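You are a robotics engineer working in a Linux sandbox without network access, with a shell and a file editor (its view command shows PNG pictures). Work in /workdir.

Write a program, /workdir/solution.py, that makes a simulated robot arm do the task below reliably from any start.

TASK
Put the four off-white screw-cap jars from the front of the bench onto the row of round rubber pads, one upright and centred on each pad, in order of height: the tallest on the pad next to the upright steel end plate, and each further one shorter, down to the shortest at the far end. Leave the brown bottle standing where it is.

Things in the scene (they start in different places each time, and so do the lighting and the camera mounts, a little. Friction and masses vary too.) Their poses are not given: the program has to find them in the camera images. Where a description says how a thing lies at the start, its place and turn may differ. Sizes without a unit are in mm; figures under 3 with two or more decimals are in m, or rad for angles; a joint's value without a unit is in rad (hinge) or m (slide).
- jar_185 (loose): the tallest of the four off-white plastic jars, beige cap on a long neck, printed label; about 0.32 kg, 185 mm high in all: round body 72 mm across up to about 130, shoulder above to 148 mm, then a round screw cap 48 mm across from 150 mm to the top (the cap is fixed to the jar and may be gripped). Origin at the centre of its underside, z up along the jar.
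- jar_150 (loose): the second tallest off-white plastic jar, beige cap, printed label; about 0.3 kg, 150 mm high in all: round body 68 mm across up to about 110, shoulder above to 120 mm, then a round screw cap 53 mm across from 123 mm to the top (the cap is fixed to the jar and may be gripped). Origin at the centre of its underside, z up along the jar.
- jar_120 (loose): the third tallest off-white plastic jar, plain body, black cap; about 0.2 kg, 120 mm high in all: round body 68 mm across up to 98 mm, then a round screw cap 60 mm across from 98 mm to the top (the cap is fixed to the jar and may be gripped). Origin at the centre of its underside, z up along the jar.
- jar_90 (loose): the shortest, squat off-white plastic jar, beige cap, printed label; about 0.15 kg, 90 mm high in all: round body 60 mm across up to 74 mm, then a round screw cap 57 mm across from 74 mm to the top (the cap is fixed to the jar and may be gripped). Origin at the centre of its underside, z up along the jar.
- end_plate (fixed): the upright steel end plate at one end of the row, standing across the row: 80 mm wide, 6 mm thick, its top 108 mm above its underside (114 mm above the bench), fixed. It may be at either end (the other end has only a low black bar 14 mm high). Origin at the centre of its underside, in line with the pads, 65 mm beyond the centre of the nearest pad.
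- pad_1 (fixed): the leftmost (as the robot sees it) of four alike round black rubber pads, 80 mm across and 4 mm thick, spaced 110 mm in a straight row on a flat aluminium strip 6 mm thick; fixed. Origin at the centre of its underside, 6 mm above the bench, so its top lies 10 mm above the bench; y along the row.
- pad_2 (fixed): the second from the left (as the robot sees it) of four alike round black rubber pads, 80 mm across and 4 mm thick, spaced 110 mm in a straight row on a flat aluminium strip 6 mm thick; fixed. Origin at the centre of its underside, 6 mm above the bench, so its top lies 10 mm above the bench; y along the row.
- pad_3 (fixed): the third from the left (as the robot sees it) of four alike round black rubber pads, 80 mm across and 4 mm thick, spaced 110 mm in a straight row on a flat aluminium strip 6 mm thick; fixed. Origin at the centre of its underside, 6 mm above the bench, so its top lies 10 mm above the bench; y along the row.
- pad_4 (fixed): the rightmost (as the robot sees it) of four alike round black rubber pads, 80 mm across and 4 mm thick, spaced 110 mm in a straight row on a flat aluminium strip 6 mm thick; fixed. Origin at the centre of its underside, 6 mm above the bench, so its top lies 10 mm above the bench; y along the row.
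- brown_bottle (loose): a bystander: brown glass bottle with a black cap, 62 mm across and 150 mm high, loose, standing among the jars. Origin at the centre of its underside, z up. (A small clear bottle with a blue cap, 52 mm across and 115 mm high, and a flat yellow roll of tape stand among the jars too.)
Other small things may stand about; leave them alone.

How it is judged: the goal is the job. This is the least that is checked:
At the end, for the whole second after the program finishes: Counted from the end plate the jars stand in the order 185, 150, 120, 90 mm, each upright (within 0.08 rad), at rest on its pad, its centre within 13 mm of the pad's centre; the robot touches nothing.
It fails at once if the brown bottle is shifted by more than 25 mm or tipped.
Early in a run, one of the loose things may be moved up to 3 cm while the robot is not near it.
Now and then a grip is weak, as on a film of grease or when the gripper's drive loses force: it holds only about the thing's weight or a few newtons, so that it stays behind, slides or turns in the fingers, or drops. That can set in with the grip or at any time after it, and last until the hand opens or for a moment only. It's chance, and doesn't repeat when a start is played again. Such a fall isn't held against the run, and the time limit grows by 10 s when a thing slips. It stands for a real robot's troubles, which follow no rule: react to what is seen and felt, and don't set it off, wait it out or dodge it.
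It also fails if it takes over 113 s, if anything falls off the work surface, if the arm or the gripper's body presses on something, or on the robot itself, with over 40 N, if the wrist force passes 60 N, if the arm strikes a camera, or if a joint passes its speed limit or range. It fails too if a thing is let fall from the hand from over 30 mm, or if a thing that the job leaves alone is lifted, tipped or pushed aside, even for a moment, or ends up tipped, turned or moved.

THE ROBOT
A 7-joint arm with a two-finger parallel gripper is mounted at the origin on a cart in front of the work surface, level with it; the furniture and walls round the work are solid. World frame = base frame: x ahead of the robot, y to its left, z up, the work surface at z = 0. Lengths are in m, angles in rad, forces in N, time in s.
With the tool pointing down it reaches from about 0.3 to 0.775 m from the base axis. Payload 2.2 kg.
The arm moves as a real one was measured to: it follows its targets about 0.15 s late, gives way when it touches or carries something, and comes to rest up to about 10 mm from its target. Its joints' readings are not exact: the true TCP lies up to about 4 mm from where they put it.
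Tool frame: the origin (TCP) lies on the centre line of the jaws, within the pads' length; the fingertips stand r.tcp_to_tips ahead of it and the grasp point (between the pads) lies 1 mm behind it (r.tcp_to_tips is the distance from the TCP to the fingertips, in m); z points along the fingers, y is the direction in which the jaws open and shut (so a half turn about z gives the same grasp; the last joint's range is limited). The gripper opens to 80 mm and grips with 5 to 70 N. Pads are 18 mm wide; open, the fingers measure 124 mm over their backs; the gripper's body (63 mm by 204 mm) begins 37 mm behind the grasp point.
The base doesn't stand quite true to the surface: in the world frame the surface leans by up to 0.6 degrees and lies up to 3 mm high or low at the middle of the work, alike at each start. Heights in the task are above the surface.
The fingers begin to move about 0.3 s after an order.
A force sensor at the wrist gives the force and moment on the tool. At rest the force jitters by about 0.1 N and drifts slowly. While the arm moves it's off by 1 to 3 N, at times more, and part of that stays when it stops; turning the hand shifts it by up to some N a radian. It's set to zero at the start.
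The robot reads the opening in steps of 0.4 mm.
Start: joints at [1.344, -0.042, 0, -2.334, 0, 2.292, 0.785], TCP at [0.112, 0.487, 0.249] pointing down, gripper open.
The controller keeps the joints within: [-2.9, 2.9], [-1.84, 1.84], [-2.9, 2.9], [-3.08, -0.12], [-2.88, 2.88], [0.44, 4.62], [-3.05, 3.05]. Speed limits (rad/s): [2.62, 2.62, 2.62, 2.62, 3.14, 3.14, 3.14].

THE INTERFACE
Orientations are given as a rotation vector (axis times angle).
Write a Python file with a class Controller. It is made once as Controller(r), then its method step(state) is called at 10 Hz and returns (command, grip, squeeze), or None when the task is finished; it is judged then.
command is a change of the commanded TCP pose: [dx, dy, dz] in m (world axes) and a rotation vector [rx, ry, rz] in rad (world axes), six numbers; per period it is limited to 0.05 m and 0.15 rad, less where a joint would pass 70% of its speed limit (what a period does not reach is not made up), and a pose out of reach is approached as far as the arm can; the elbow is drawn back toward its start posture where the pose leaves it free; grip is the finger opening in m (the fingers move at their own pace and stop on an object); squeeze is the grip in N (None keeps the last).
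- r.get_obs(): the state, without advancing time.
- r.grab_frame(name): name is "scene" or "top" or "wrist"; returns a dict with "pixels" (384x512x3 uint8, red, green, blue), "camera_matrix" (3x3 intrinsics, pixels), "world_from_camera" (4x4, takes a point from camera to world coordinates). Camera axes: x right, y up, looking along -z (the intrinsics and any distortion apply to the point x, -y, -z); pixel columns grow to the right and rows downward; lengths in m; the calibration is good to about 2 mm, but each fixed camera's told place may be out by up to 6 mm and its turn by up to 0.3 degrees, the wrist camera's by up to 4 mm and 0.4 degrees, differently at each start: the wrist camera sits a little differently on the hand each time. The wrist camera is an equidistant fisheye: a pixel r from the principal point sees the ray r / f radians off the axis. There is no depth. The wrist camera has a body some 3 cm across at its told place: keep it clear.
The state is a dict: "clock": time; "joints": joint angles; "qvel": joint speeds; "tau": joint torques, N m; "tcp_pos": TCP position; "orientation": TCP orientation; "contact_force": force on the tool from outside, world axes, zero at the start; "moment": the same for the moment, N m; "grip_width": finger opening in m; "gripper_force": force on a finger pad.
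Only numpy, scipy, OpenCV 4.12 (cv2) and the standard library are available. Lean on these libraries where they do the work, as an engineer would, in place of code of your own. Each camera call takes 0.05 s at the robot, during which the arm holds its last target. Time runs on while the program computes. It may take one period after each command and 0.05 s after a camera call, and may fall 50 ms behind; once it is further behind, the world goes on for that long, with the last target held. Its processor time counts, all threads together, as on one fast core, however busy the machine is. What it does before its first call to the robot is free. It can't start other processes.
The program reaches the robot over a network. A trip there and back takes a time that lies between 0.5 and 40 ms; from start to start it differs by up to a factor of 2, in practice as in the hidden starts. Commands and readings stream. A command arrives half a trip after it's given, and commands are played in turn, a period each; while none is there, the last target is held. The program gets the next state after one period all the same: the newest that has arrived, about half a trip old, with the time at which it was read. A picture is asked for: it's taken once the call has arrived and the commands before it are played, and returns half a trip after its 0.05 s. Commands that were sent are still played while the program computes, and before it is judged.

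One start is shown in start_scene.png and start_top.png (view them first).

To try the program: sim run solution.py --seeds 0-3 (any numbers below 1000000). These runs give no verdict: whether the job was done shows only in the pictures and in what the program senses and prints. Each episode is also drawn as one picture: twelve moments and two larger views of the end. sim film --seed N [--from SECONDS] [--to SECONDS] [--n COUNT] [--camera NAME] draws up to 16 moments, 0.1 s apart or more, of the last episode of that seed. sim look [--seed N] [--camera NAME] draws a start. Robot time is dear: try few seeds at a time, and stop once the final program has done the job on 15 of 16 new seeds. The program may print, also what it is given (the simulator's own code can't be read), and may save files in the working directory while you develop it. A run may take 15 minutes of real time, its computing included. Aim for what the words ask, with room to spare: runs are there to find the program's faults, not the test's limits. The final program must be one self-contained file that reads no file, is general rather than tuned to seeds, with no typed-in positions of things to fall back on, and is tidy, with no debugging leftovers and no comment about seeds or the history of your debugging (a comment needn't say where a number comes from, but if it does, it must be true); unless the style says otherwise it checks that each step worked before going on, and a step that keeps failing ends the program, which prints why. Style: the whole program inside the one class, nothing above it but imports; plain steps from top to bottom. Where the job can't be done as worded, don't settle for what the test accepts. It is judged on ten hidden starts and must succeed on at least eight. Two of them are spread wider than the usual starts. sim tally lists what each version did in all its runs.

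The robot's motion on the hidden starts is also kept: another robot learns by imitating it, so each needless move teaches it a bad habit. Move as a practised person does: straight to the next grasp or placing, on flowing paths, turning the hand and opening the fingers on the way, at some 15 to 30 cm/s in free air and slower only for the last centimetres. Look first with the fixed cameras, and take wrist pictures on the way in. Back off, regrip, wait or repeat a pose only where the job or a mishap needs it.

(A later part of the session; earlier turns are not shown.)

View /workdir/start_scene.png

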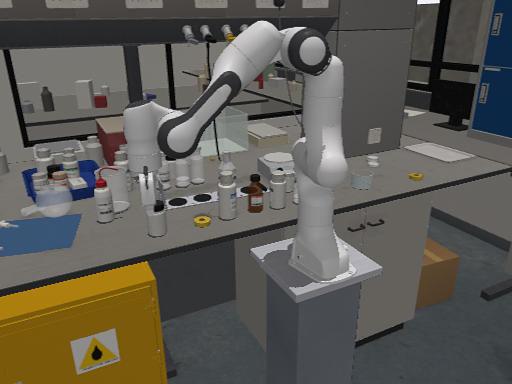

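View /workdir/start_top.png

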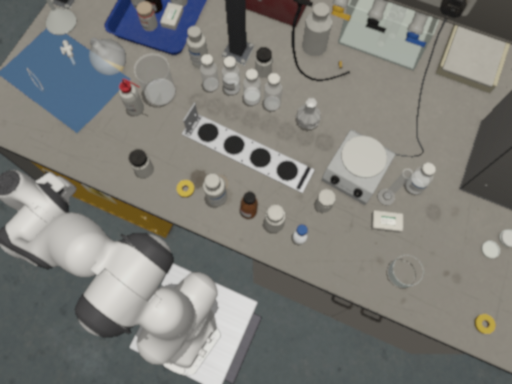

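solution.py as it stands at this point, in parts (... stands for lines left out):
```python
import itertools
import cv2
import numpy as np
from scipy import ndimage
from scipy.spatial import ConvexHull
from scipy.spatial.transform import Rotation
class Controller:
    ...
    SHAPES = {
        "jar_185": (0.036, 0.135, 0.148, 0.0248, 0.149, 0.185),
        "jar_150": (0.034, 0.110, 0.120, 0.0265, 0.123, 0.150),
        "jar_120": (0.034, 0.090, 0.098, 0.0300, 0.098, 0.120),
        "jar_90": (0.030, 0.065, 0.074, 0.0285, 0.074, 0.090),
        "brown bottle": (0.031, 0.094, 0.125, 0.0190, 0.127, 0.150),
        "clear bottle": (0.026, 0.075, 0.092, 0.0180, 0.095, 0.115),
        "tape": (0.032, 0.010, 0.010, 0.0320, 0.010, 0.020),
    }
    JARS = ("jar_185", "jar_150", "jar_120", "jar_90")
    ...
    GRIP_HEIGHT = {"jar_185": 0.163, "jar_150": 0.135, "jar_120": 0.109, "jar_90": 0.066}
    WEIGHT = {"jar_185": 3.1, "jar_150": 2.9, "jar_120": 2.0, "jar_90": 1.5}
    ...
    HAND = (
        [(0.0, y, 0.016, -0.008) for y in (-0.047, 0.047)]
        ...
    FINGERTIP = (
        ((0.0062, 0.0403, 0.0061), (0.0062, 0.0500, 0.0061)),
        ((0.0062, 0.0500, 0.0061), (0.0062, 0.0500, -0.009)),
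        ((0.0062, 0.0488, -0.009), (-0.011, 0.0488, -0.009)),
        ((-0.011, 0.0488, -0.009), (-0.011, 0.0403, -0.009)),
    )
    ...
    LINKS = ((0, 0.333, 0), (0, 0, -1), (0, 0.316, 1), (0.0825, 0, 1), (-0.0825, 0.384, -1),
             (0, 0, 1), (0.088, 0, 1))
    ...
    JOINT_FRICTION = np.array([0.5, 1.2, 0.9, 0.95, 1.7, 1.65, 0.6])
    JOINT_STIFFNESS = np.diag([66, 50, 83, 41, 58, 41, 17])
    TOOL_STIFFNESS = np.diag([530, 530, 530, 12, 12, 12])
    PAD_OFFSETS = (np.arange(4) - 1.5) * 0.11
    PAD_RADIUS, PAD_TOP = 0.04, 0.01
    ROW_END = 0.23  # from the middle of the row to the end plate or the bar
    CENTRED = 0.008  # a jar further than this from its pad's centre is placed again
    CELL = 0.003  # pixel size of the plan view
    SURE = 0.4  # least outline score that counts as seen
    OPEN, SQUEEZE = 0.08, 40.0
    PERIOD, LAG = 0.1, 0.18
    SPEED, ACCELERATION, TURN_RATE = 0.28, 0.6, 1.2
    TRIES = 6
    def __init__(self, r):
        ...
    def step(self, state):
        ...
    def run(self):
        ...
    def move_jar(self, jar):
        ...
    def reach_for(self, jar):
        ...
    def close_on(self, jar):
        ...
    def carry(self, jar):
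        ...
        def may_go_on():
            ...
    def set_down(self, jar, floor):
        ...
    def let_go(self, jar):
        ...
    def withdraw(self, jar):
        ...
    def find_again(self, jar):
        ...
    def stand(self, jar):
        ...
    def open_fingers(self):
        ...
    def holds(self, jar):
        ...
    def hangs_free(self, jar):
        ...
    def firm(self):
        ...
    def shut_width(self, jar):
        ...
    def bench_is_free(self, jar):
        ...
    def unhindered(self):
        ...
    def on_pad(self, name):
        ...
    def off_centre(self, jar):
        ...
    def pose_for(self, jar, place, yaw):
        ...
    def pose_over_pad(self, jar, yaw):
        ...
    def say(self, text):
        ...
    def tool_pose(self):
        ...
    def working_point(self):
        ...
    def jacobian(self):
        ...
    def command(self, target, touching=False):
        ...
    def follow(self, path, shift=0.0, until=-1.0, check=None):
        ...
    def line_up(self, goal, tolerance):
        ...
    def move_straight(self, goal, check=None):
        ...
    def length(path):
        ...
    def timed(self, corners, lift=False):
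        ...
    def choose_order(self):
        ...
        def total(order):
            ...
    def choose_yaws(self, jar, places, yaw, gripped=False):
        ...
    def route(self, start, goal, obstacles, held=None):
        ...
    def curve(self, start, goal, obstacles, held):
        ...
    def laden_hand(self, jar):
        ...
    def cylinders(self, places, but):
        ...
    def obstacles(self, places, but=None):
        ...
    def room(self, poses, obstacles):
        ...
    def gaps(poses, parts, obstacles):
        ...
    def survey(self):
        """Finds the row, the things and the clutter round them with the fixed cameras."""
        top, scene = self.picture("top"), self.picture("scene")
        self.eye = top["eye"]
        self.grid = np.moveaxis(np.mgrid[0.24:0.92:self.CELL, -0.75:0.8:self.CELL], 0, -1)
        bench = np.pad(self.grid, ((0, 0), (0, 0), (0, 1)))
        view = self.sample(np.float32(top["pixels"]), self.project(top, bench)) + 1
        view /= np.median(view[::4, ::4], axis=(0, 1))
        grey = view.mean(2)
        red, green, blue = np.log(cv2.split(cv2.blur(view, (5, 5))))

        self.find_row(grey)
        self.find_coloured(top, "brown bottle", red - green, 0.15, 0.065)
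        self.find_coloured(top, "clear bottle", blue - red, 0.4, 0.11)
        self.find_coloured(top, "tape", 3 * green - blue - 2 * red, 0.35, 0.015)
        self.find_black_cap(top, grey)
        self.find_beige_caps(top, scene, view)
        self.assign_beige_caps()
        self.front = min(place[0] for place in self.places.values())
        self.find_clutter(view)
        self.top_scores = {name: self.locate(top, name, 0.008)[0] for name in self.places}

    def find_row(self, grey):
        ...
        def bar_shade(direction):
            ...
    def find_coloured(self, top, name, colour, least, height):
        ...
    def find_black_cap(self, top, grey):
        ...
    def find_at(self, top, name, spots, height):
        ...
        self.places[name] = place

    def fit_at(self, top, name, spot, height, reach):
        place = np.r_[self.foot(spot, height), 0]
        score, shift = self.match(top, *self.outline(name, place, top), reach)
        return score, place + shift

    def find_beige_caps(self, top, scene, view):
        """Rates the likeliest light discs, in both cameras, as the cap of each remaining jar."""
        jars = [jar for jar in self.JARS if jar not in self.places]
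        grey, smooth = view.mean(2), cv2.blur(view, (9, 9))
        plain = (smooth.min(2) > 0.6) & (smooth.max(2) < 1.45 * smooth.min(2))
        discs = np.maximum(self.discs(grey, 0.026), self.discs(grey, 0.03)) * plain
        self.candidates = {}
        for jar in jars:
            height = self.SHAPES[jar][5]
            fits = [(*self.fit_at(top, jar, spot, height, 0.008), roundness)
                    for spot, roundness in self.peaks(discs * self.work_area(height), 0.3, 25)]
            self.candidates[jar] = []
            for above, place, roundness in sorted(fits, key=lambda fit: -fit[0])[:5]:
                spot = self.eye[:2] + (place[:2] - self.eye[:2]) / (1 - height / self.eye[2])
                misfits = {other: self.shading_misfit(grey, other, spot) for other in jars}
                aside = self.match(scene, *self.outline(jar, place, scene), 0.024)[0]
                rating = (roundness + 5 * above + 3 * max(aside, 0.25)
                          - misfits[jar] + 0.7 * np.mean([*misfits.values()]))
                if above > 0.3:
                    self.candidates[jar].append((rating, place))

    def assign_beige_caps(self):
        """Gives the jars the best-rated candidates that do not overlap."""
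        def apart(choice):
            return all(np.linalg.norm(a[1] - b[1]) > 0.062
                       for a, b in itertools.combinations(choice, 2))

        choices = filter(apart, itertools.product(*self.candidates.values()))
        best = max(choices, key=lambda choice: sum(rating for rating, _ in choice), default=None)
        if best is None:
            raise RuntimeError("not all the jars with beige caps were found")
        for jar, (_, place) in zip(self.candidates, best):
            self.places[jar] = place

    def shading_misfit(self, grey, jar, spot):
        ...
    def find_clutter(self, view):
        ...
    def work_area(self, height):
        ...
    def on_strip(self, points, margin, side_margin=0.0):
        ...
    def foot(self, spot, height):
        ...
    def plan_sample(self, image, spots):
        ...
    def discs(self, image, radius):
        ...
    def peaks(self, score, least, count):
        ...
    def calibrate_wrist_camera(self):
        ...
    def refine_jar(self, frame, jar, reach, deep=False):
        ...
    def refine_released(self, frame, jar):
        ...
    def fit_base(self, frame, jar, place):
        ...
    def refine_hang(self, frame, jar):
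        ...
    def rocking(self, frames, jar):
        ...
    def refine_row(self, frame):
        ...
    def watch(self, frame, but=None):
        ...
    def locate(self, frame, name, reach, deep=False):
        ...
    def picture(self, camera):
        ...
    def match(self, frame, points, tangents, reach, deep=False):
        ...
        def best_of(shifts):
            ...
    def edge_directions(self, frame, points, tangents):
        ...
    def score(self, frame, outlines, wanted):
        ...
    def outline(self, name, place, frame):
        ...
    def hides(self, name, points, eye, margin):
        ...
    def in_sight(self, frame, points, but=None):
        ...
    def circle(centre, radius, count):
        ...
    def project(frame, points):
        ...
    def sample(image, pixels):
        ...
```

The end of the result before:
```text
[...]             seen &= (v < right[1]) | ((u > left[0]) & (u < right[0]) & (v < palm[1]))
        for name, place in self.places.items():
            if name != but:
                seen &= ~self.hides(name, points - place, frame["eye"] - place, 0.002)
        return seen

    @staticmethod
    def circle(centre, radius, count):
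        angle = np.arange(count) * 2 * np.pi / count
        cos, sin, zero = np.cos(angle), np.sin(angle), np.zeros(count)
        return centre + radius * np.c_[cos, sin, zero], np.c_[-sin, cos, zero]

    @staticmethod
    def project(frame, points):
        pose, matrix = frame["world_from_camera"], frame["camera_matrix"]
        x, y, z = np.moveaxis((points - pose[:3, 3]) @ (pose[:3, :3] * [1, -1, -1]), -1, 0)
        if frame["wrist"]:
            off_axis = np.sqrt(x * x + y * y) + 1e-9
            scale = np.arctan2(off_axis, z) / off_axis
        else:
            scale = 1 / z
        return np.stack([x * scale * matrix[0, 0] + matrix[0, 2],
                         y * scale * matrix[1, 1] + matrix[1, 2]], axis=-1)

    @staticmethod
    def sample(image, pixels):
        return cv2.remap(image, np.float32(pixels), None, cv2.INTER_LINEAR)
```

```bash
cd /workdir && export OMP_NUM_THREADS=1 OPENBLAS_NUM_THREADS=1 && cp solution.py sol_prev.py && python3 - <<'E'
s=open('solution.py').read()
def rep(a,b):
    global s
    assert s.count(a)==1,a
    s=s.replace(a,b)
rep("""        self.find_beige_caps(top, scene, view)
        self.assign_beige_caps()
""","""        self.assign_beige_caps(self.rate_beige_caps(top, scene, view))
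""")
rep("def find_beige_caps(","def rate_beige_caps(")
rep("def assign_beige_caps(self):","def assign_beige_caps(self, candidates):")
rep("""                    self.candidates[jar].append((rating, place))
""","""                    self.candidates[jar].append((rating, place))
        return candidates
""")
s=s.replace("self.candidates","candidates")
open('solution.py','w').write(s)
E
python3 -m pyflakes solution.py 2>/dev/null; sim run solution.py --seeds 300-307
```

```text
seed 300: ran (38.56 s, 1.42 s of it while the program computed)
  peaks (forces smoothed over 0.04 s; joint_speed as a share of its limit): {'wrist_N': 6.42, 'joint_speed': 0.46}
  printed:
      9.2 s: jar_185 set down 4.4 mm from its pad's centre
     16.4 s: jar_120 set down 1.8 mm from its pad's centre
     24.4 s: jar_150 set down 4.7 mm from its pad's centre
     35.6 s: jar_90 set down 0.6 mm from its pad's centre
     37.2 s: all four jars are on their pads
seed 301: ran (36.84 s, 1.52 s of it while the program computed)
  peaks (forces smoothed over 0.04 s; joint_speed as a share of its limit): {'wrist_N': 6.14, 'joint_speed': 0.32}
  printed:
     10.6 s: jar_185 set down 4.8 mm from its pad's centre
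     18.1 s: jar_90 set down 0.5 mm from its pad's centre
     25.0 s: jar_150 set down 3.0 mm from its pad's centre
     34.2 s: jar_120 set down 1.8 mm from its pad's centre
     35.5 s: all four jars are on their pads
seed 302: ran (36.19 s, 1.25 s of it while the program computed)
  peaks (forces smoothed over 0.04 s; joint_speed as a share of its limit): {'wrist_N': 6.29, 'joint_speed': 0.39}
  printed:
      9.6 s: jar_90 set down 0.9 mm from its pad's centre
     17.6 s: jar_185 set down 2.6 mm from its pad's centre
     24.4 s: jar_150 set down 1.2 mm from its pad's centre
     33.3 s: jar_120 set down 1.5 mm from its pad's centre
     34.8 s: all four jars are on their pads
seed 303: ran (37.44 s, 1.41 s of it while the program computed)
  peaks (forces smoothed over 0.04 s; joint_speed as a share of its limit): {'wrist_N': 5.73, 'joint_speed': 0.54}
  printed:
      9.7 s: jar_150 set down 1.7 mm from its pad's centre
     19.2 s: jar_90 set down 1.1 mm from its pad's centre
     26.9 s: jar_120 set down 2.2 mm from its pad's centre
     34.8 s: jar_185 set down 4.7 mm from its pad's centre
     36.0 s: all four jars are on their pads
seed 304: ran (35.68 s, 1.22 s of it while the program computed)
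  peaks (forces smoothed over 0.04 s; joint_speed as a share of its limit): {'wrist_N': 4.99, 'joint_speed': 0.35}
  printed:
      8.3 s: jar_120 set down 2.5 mm from its pad's centre
     15.1 s: jar_150 set down 1.7 mm from its pad's centre
     22.0 s: jar_185 set down 1.7 mm from its pad's centre
     32.7 s: jar_90 set down 2.2 mm from its pad's centre
     34.3 s: all four jars are on their pads
seed 305: ran (34.61 s, 1.2 s of it while the program computed)
  peaks (forces smoothed over 0.04 s; joint_speed as a share of its limit): {'wrist_N': 7.41, 'joint_speed': 0.37}
  printed:
      8.8 s: jar_185 set down 3.3 mm from its pad's centre
     15.9 s: jar_90 set down 1.8 mm from its pad's centre
     25.7 s: jar_150 set down 2.4 mm from its pad's centre
     32.0 s: jar_120 set down 1.5 mm from its pad's centre
     33.2 s: all four jars are on their pads
seed 306: ran (38.19 s, 1.11 s of it while the program computed)
  peaks (forces smoothed over 0.04 s; joint_speed as a share of its limit): {'wrist_N': 7.43, 'joint_speed': 0.38}
  printed:
     11.0 s: jar_185 set down 5.2 mm from its pad's centre
     18.4 s: jar_150 set down 1.9 mm from its pad's centre
     27.8 s: jar_120 set down 2.8 mm from its pad's centre
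     35.3 s: jar_90 set down 1.3 mm from its pad's centre
     36.8 s: all four jars are on their pads
seed 307: ran (37.18 s, 1.23 s of it while the program computed)
  peaks (forces smoothed over 0.04 s; joint_speed as a share of its limit): {'wrist_N': 4.36, 'joint_speed': 0.47}
  printed:
     10.9 s: jar_150 set down 0.0 mm from its pad's centre
     17.9 s: jar_185 set down 2.9 mm from its pad's centre
     26.6 s: jar_90 set down 1.4 mm from its pad's centre
     34.6 s: jar_120 set down 0.2 mm from its pad's centre
     35.8 s: all four jars are on their pads
seed 300 drawn, picture: /workdir/pics/film_232_300.png
seed 301 drawn, picture: /workdir/pics/film_232_301.png
seed 302 drawn, picture: /workdir/pics/film_232_302.png
seed 303 drawn, picture: /workdir/pics/film_232_303.png
seed 304 drawn, picture: /workdir/pics/film_232_304.png
seed 305 drawn, picture: /workdir/pics/film_232_305.png
seed 306 drawn, picture: /workdir/pics/film_232_306.png
seed 307 drawn, picture: /workdir/pics/film_232_307.png
8 run
```

```bash
cd /workdir && sim run solution.py --seeds 308-315
```

View /workdir/pics/film_232_300.png

```text
seed 308: ran (33.88 s, 1.3 s of it while the program computed)
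  peaks (forces smoothed over 0.04 s; joint_speed as a share of its limit): {'wrist_N': 5.28, 'joint_speed': 0.45}
  printed:
      8.5 s: jar_150 set down 4.7 mm from its pad's centre
     16.8 s: jar_90 set down 0.6 mm from its pad's centre
     23.4 s: jar_120 set down 1.5 mm from its pad's centre
     31.3 s: jar_185 set down 2.2 mm from its pad's centre
     32.5 s: all four jars are on their pads
seed 309: ran (33.94 s, 1.07 s of it while the program computed)
  peaks (forces smoothed over 0.04 s; joint_speed as a share of its limit): {'wrist_N': 6.18, 'joint_speed': 0.57}
  printed:
      9.1 s: jar_90 set down 0.7 mm from its pad's centre
     18.2 s: jar_185 set down 3.0 mm from its pad's centre
     24.7 s: jar_150 set down 2.0 mm from its pad's centre
     31.0 s: jar_120 set down 0.8 mm from its pad's centre
     32.5 s: all four jars are on their pads
seed 310: ran (37.42 s, 1.25 s of it while the program computed)
  peaks (forces smoothed over 0.04 s; joint_speed as a share of its limit): {'wrist_N': 5.2, 'joint_speed': 0.4}
  printed:
      8.8 s: jar_185 set down 0.8 mm from its pad's centre
     18.4 s: jar_90 set down 1.3 mm from its pad's centre
     22.2 s: jar_150 is slipping
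     22.7 s: jar_150 set down 384.6 mm from its pad's centre
     27.9 s: jar_150 set down 3.1 mm from its pad's centre
     34.8 s: jar_120 set down 1.8 mm from its pad's centre
     36.0 s: all four jars are on their pads
seed 311: ran (37.85 s, 1.24 s of it while the program computed)
  peaks (forces smoothed over 0.04 s; joint_speed as a share of its limit): {'wrist_N': 4.64, 'joint_speed': 0.4}
  printed:
      9.6 s: jar_90 set down 0.7 mm from its pad's centre
     16.8 s: jar_120 set down 2.3 mm from its pad's centre
     20.9 s: jar_150 is slipping
     21.4 s: jar_150 set down 320.7 mm from its pad's centre
     26.2 s: jar_150 set down 1.4 mm from its pad's centre
     35.2 s: jar_185 set down 4.9 mm from its pad's centre
     36.5 s: all four jars are on their pads
seed 312: ran (36.18 s, 1.32 s of it while the program computed)
  peaks (forces smoothed over 0.04 s; joint_speed as a share of its limit): {'wrist_N': 6.57, 'joint_speed': 0.52}
  printed:
     10.9 s: jar_90 set down 2.1 mm from its pad's centre
     18.4 s: jar_185 set down 2.7 mm from its pad's centre
     25.1 s: jar_150 set down 0.6 mm from its pad's centre
     33.6 s: jar_120 set down 3.1 mm from its pad's centre
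     34.8 s: all four jars are on their pads
seed 313: ran (37.52 s, 1.07 s of it while the program computed)
  peaks (forces smoothed over 0.04 s; joint_speed as a share of its limit): {'wrist_N': 4.98, 'joint_speed': 0.36}
  printed:
      5.0 s: jar_185 is slipping
      5.7 s: jar_185 set down 166.1 mm from its pad's centre
     11.4 s: jar_185 set down 1.4 mm from its pad's centre
     18.1 s: jar_150 set down 0.9 mm from its pad's centre
     27.5 s: jar_90 set down 0.6 mm from its pad's centre
     34.9 s: jar_120 set down 1.5 mm from its pad's centre
     36.1 s: all four jars are on their pads
seed 314: ran (36.24 s, 1.26 s of it while the program computed)
  peaks (forces smoothed over 0.04 s; joint_speed as a share of its limit): {'wrist_N': 6.19, 'joint_speed': 0.48}
  printed:
     10.0 s: jar_185 set down 0.8 mm from its pad's centre
     16.7 s: jar_150 set down 1.8 mm from its pad's centre
     25.1 s: jar_90 set down 1.1 mm from its pad's centre
     33.7 s: jar_120 set down 2.1 mm from its pad's centre
     34.9 s: all four jars are on their pads
seed 315: ran (35.43 s, 1.31 s of it while the program computed)
  peaks (forces smoothed over 0.04 s; joint_speed as a share of its limit): {'wrist_N': 4.55, 'joint_speed': 0.4}
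  printed:
      9.0 s: jar_185 set down 2.6 mm from its pad's centre
     15.9 s: jar_150 set down 3.0 mm from its pad's centre
     24.0 s: jar_120 set down 3.0 mm from its pad's centre
     32.5 s: jar_90 set down 2.5 mm from its pad's centre
     34.0 s: all four jars are on their pads
seed 308 drawn, picture: /workdir/pics/film_240_308.png
seed 309 drawn, picture: /workdir/pics/film_240_309.png
seed 310 drawn, picture: /workdir/pics/film_240_310.png
seed 311 drawn, picture: /workdir/pics/film_240_311.png
seed 312 drawn, picture: /workdir/pics/film_240_312.png
seed 313 drawn, picture: /workdir/pics/film_240_313.png
seed 314 drawn, picture: /workdir/pics/film_240_314.png
seed 315 drawn, picture: /workdir/pics/film_240_315.png
8 run
```

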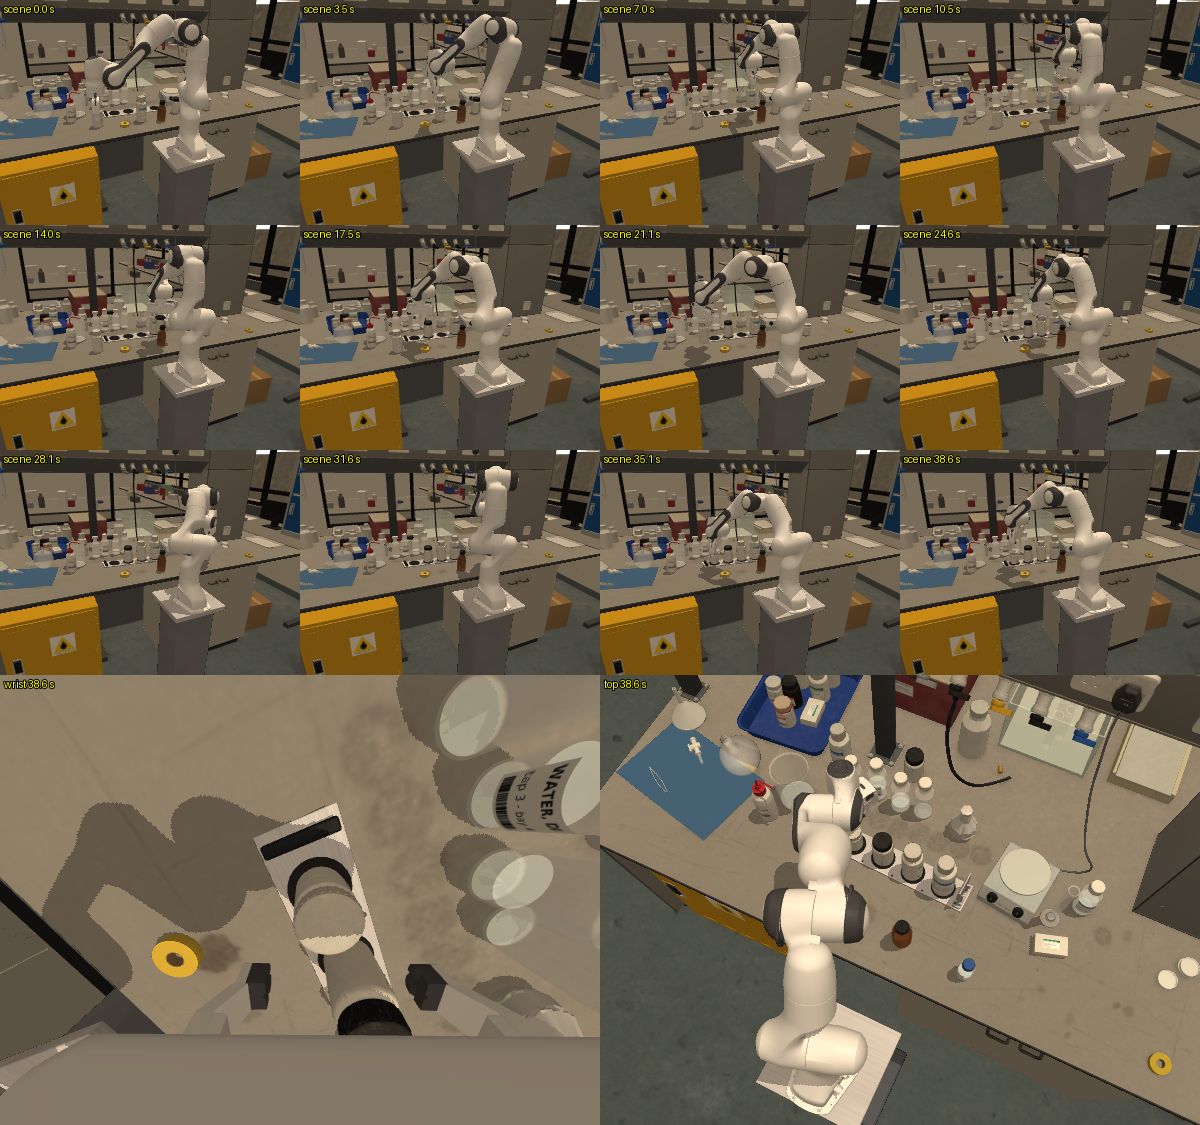

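```bash
cd /workdir && python3 - <<'E'
import cv2,glob,numpy as np
ims=[]
for s in range(300,316):
    f=sorted(glob.glob(f'pics/film_*_{s}.png'))[-1]
    im=cv2.imread(f)[675:]
    w=cv2.resize(im[:,:600],(400,300),interpolation=cv2.INTER_AREA)
    t=cv2.resize(im[100:330,720:1060],(443,300),interpolation=cv2.INTER_CUBIC)
    x=np.hstack([w,t]); cv2.putText(x,str(s),(5,290),0,0.8,(0,255,255),2); ims.append(x)
for k in range(2):
    a=ims[8*k:8*k+8]
    cv2.imwrite(f'e{k}.png',np.vstack([np.hstack(a[i:i+2]) for i in range(0,8,2)]))
E
sim tally | tail -30
```

View /workdir/e0.png

View /workdir/e1.png

```text
versions 1-2: 144 runs
version 3, fly.py: 1 runs, on seeds 0; peak wrist force 2 N, highest fall 0 mm, largest shift of a thing to be left alone 1 mm
version 4, dev.py: 2 runs, on seeds 0-1; peak wrist force 25 N, highest fall 0 mm, largest shift of a thing to be left alone 2 mm
version 5, dev.py: 6 runs, on seeds 0-5; peak wrist force 20 N, highest fall 1 mm, largest shift of a thing to be left alone 2 mm
version 6, dev.py: 8 runs, on seeds 4-11; peak wrist force 7 N, highest fall 0 mm, largest shift of a thing to be left alone 2 mm
version 7, dev.py: 16 runs, on seeds 12-27; peak wrist force 11 N, highest fall 0 mm, largest shift of a thing to be left alone 2 mm
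version 8, dev.py: 7 runs, on seeds 14,17,19-21,25-26; peak wrist force 10 N, highest fall 0 mm, largest shift of a thing to be left alone 2 mm
version 9, dev.py: 3 runs, on seeds 28-30; peak wrist force 8 N, highest fall 47 mm, largest shift of a thing to be left alone 8 mm
version 10, dev.py: 9 runs, on seeds 25-33; peak wrist force 9 N, highest fall 0 mm, largest shift of a thing to be left alone 2 mm
version 11, dev.py: 6 runs, on seeds 34-39; peak wrist force 12 N, highest fall 0 mm, largest shift of a thing to be left alone 2 mm
version 12, dev.py: 6 runs, on seeds 36-41; peak wrist force 5 N, highest fall 0 mm, largest shift of a thing to be left alone 2 mm
version 13, solution.py: 16 runs, on seeds 100-115; peak wrist force 10 N, highest fall 0 mm, largest shift of a thing to be left alone 3 mm
version 14, solution.py as it stands: 16 runs, on seeds 300-315; peak wrist force 7 N, highest fall 0 mm, largest shift of a thing to be left alone 2 mm
```

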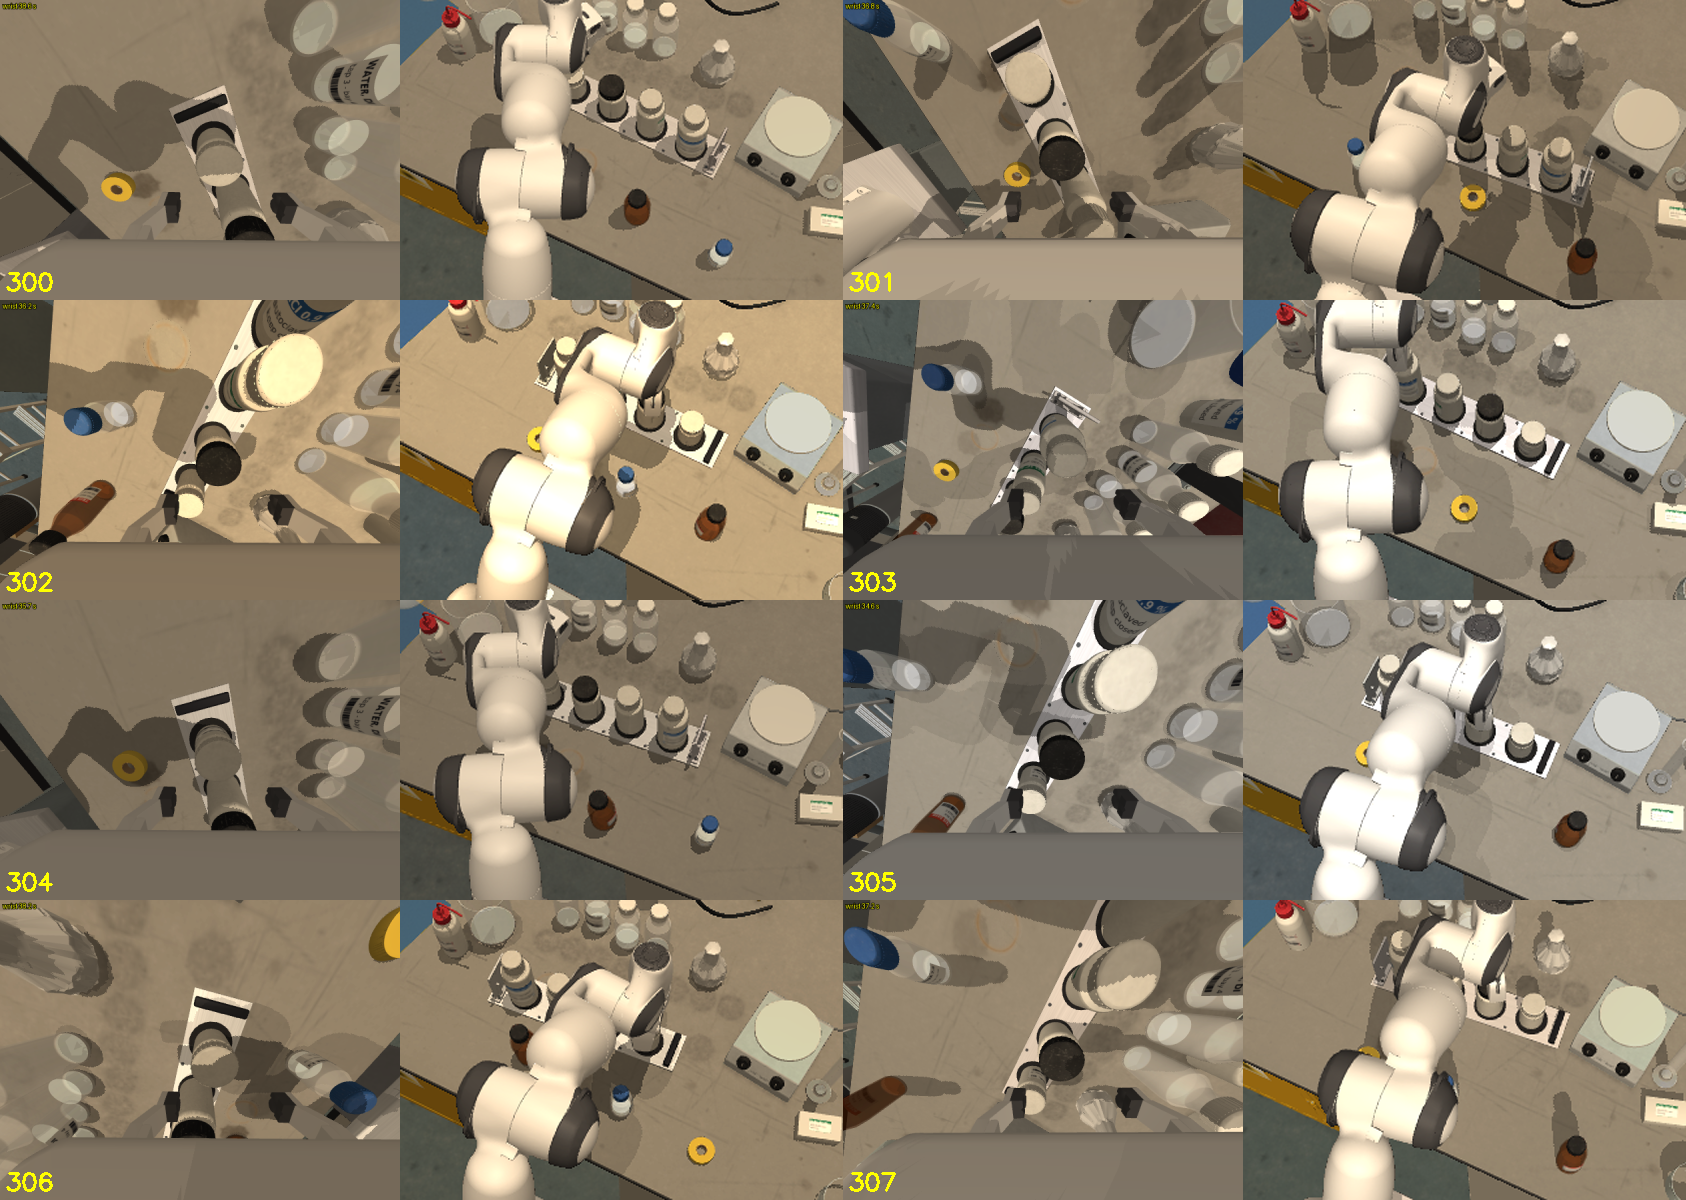

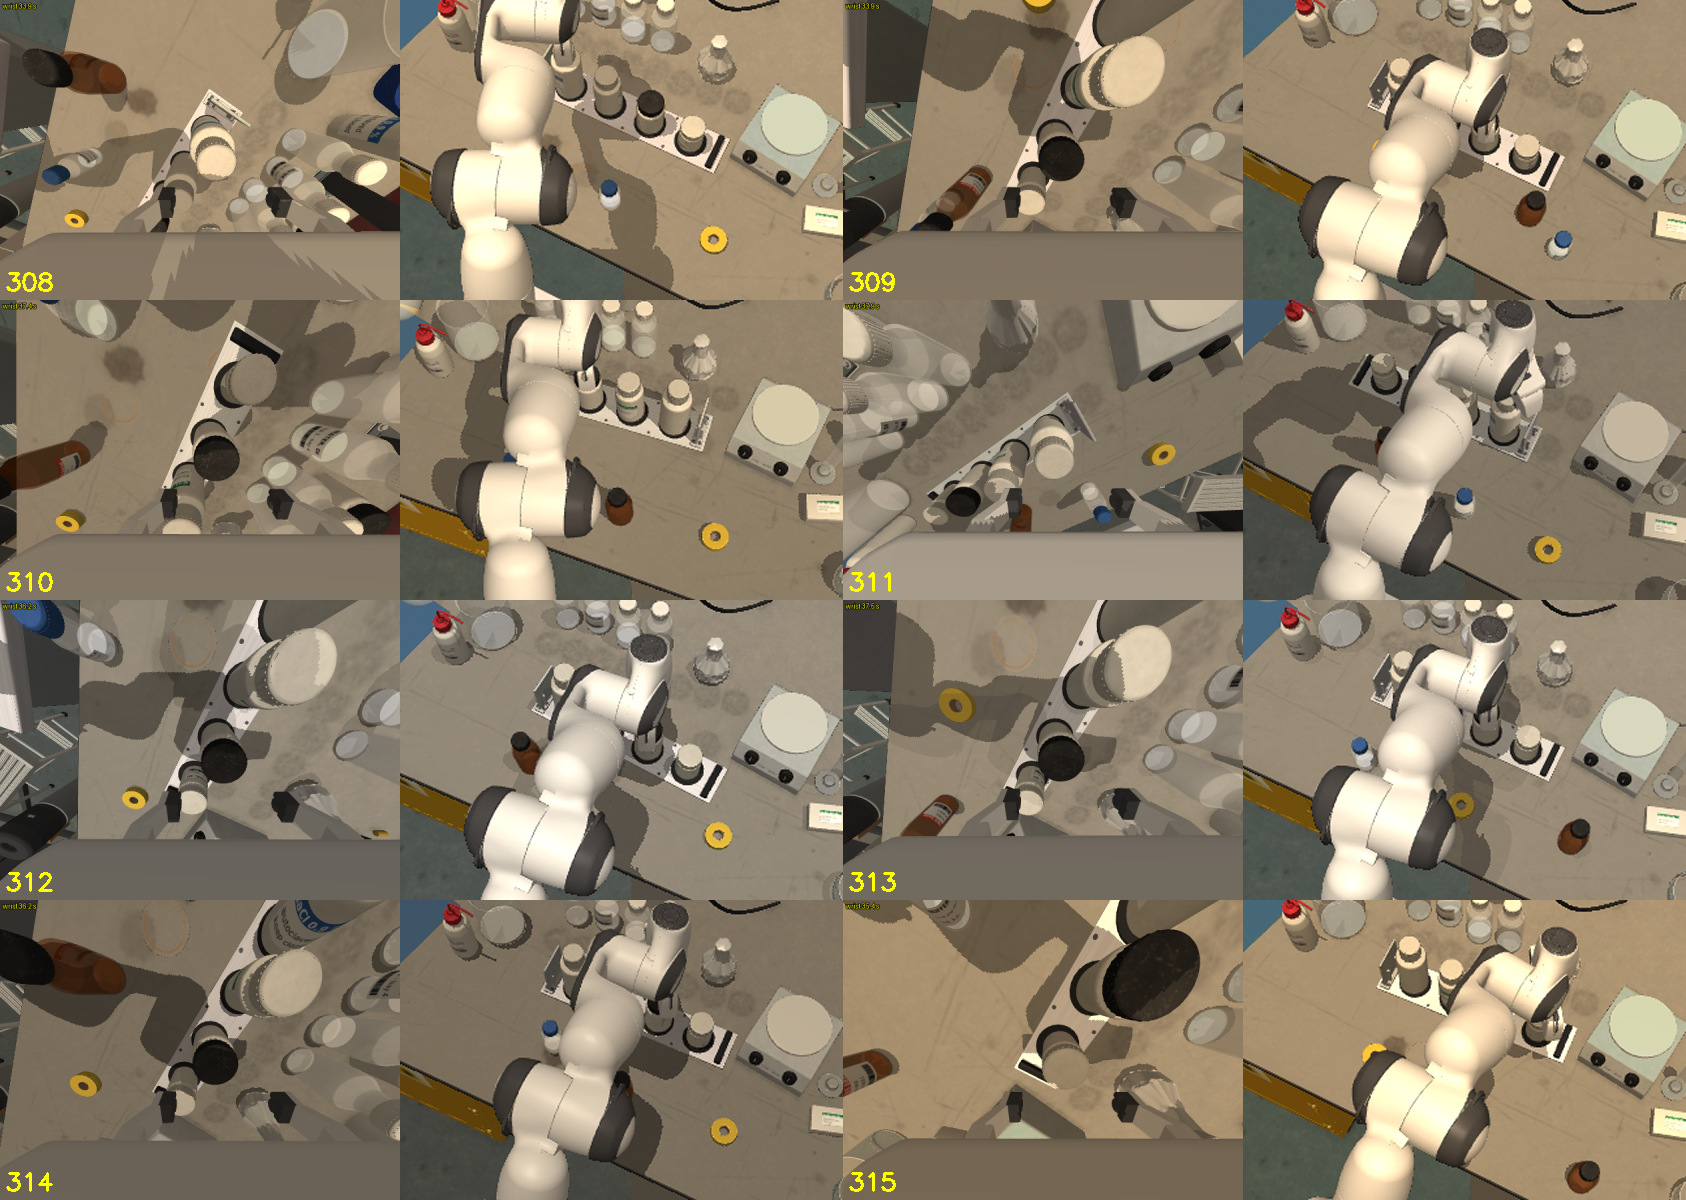

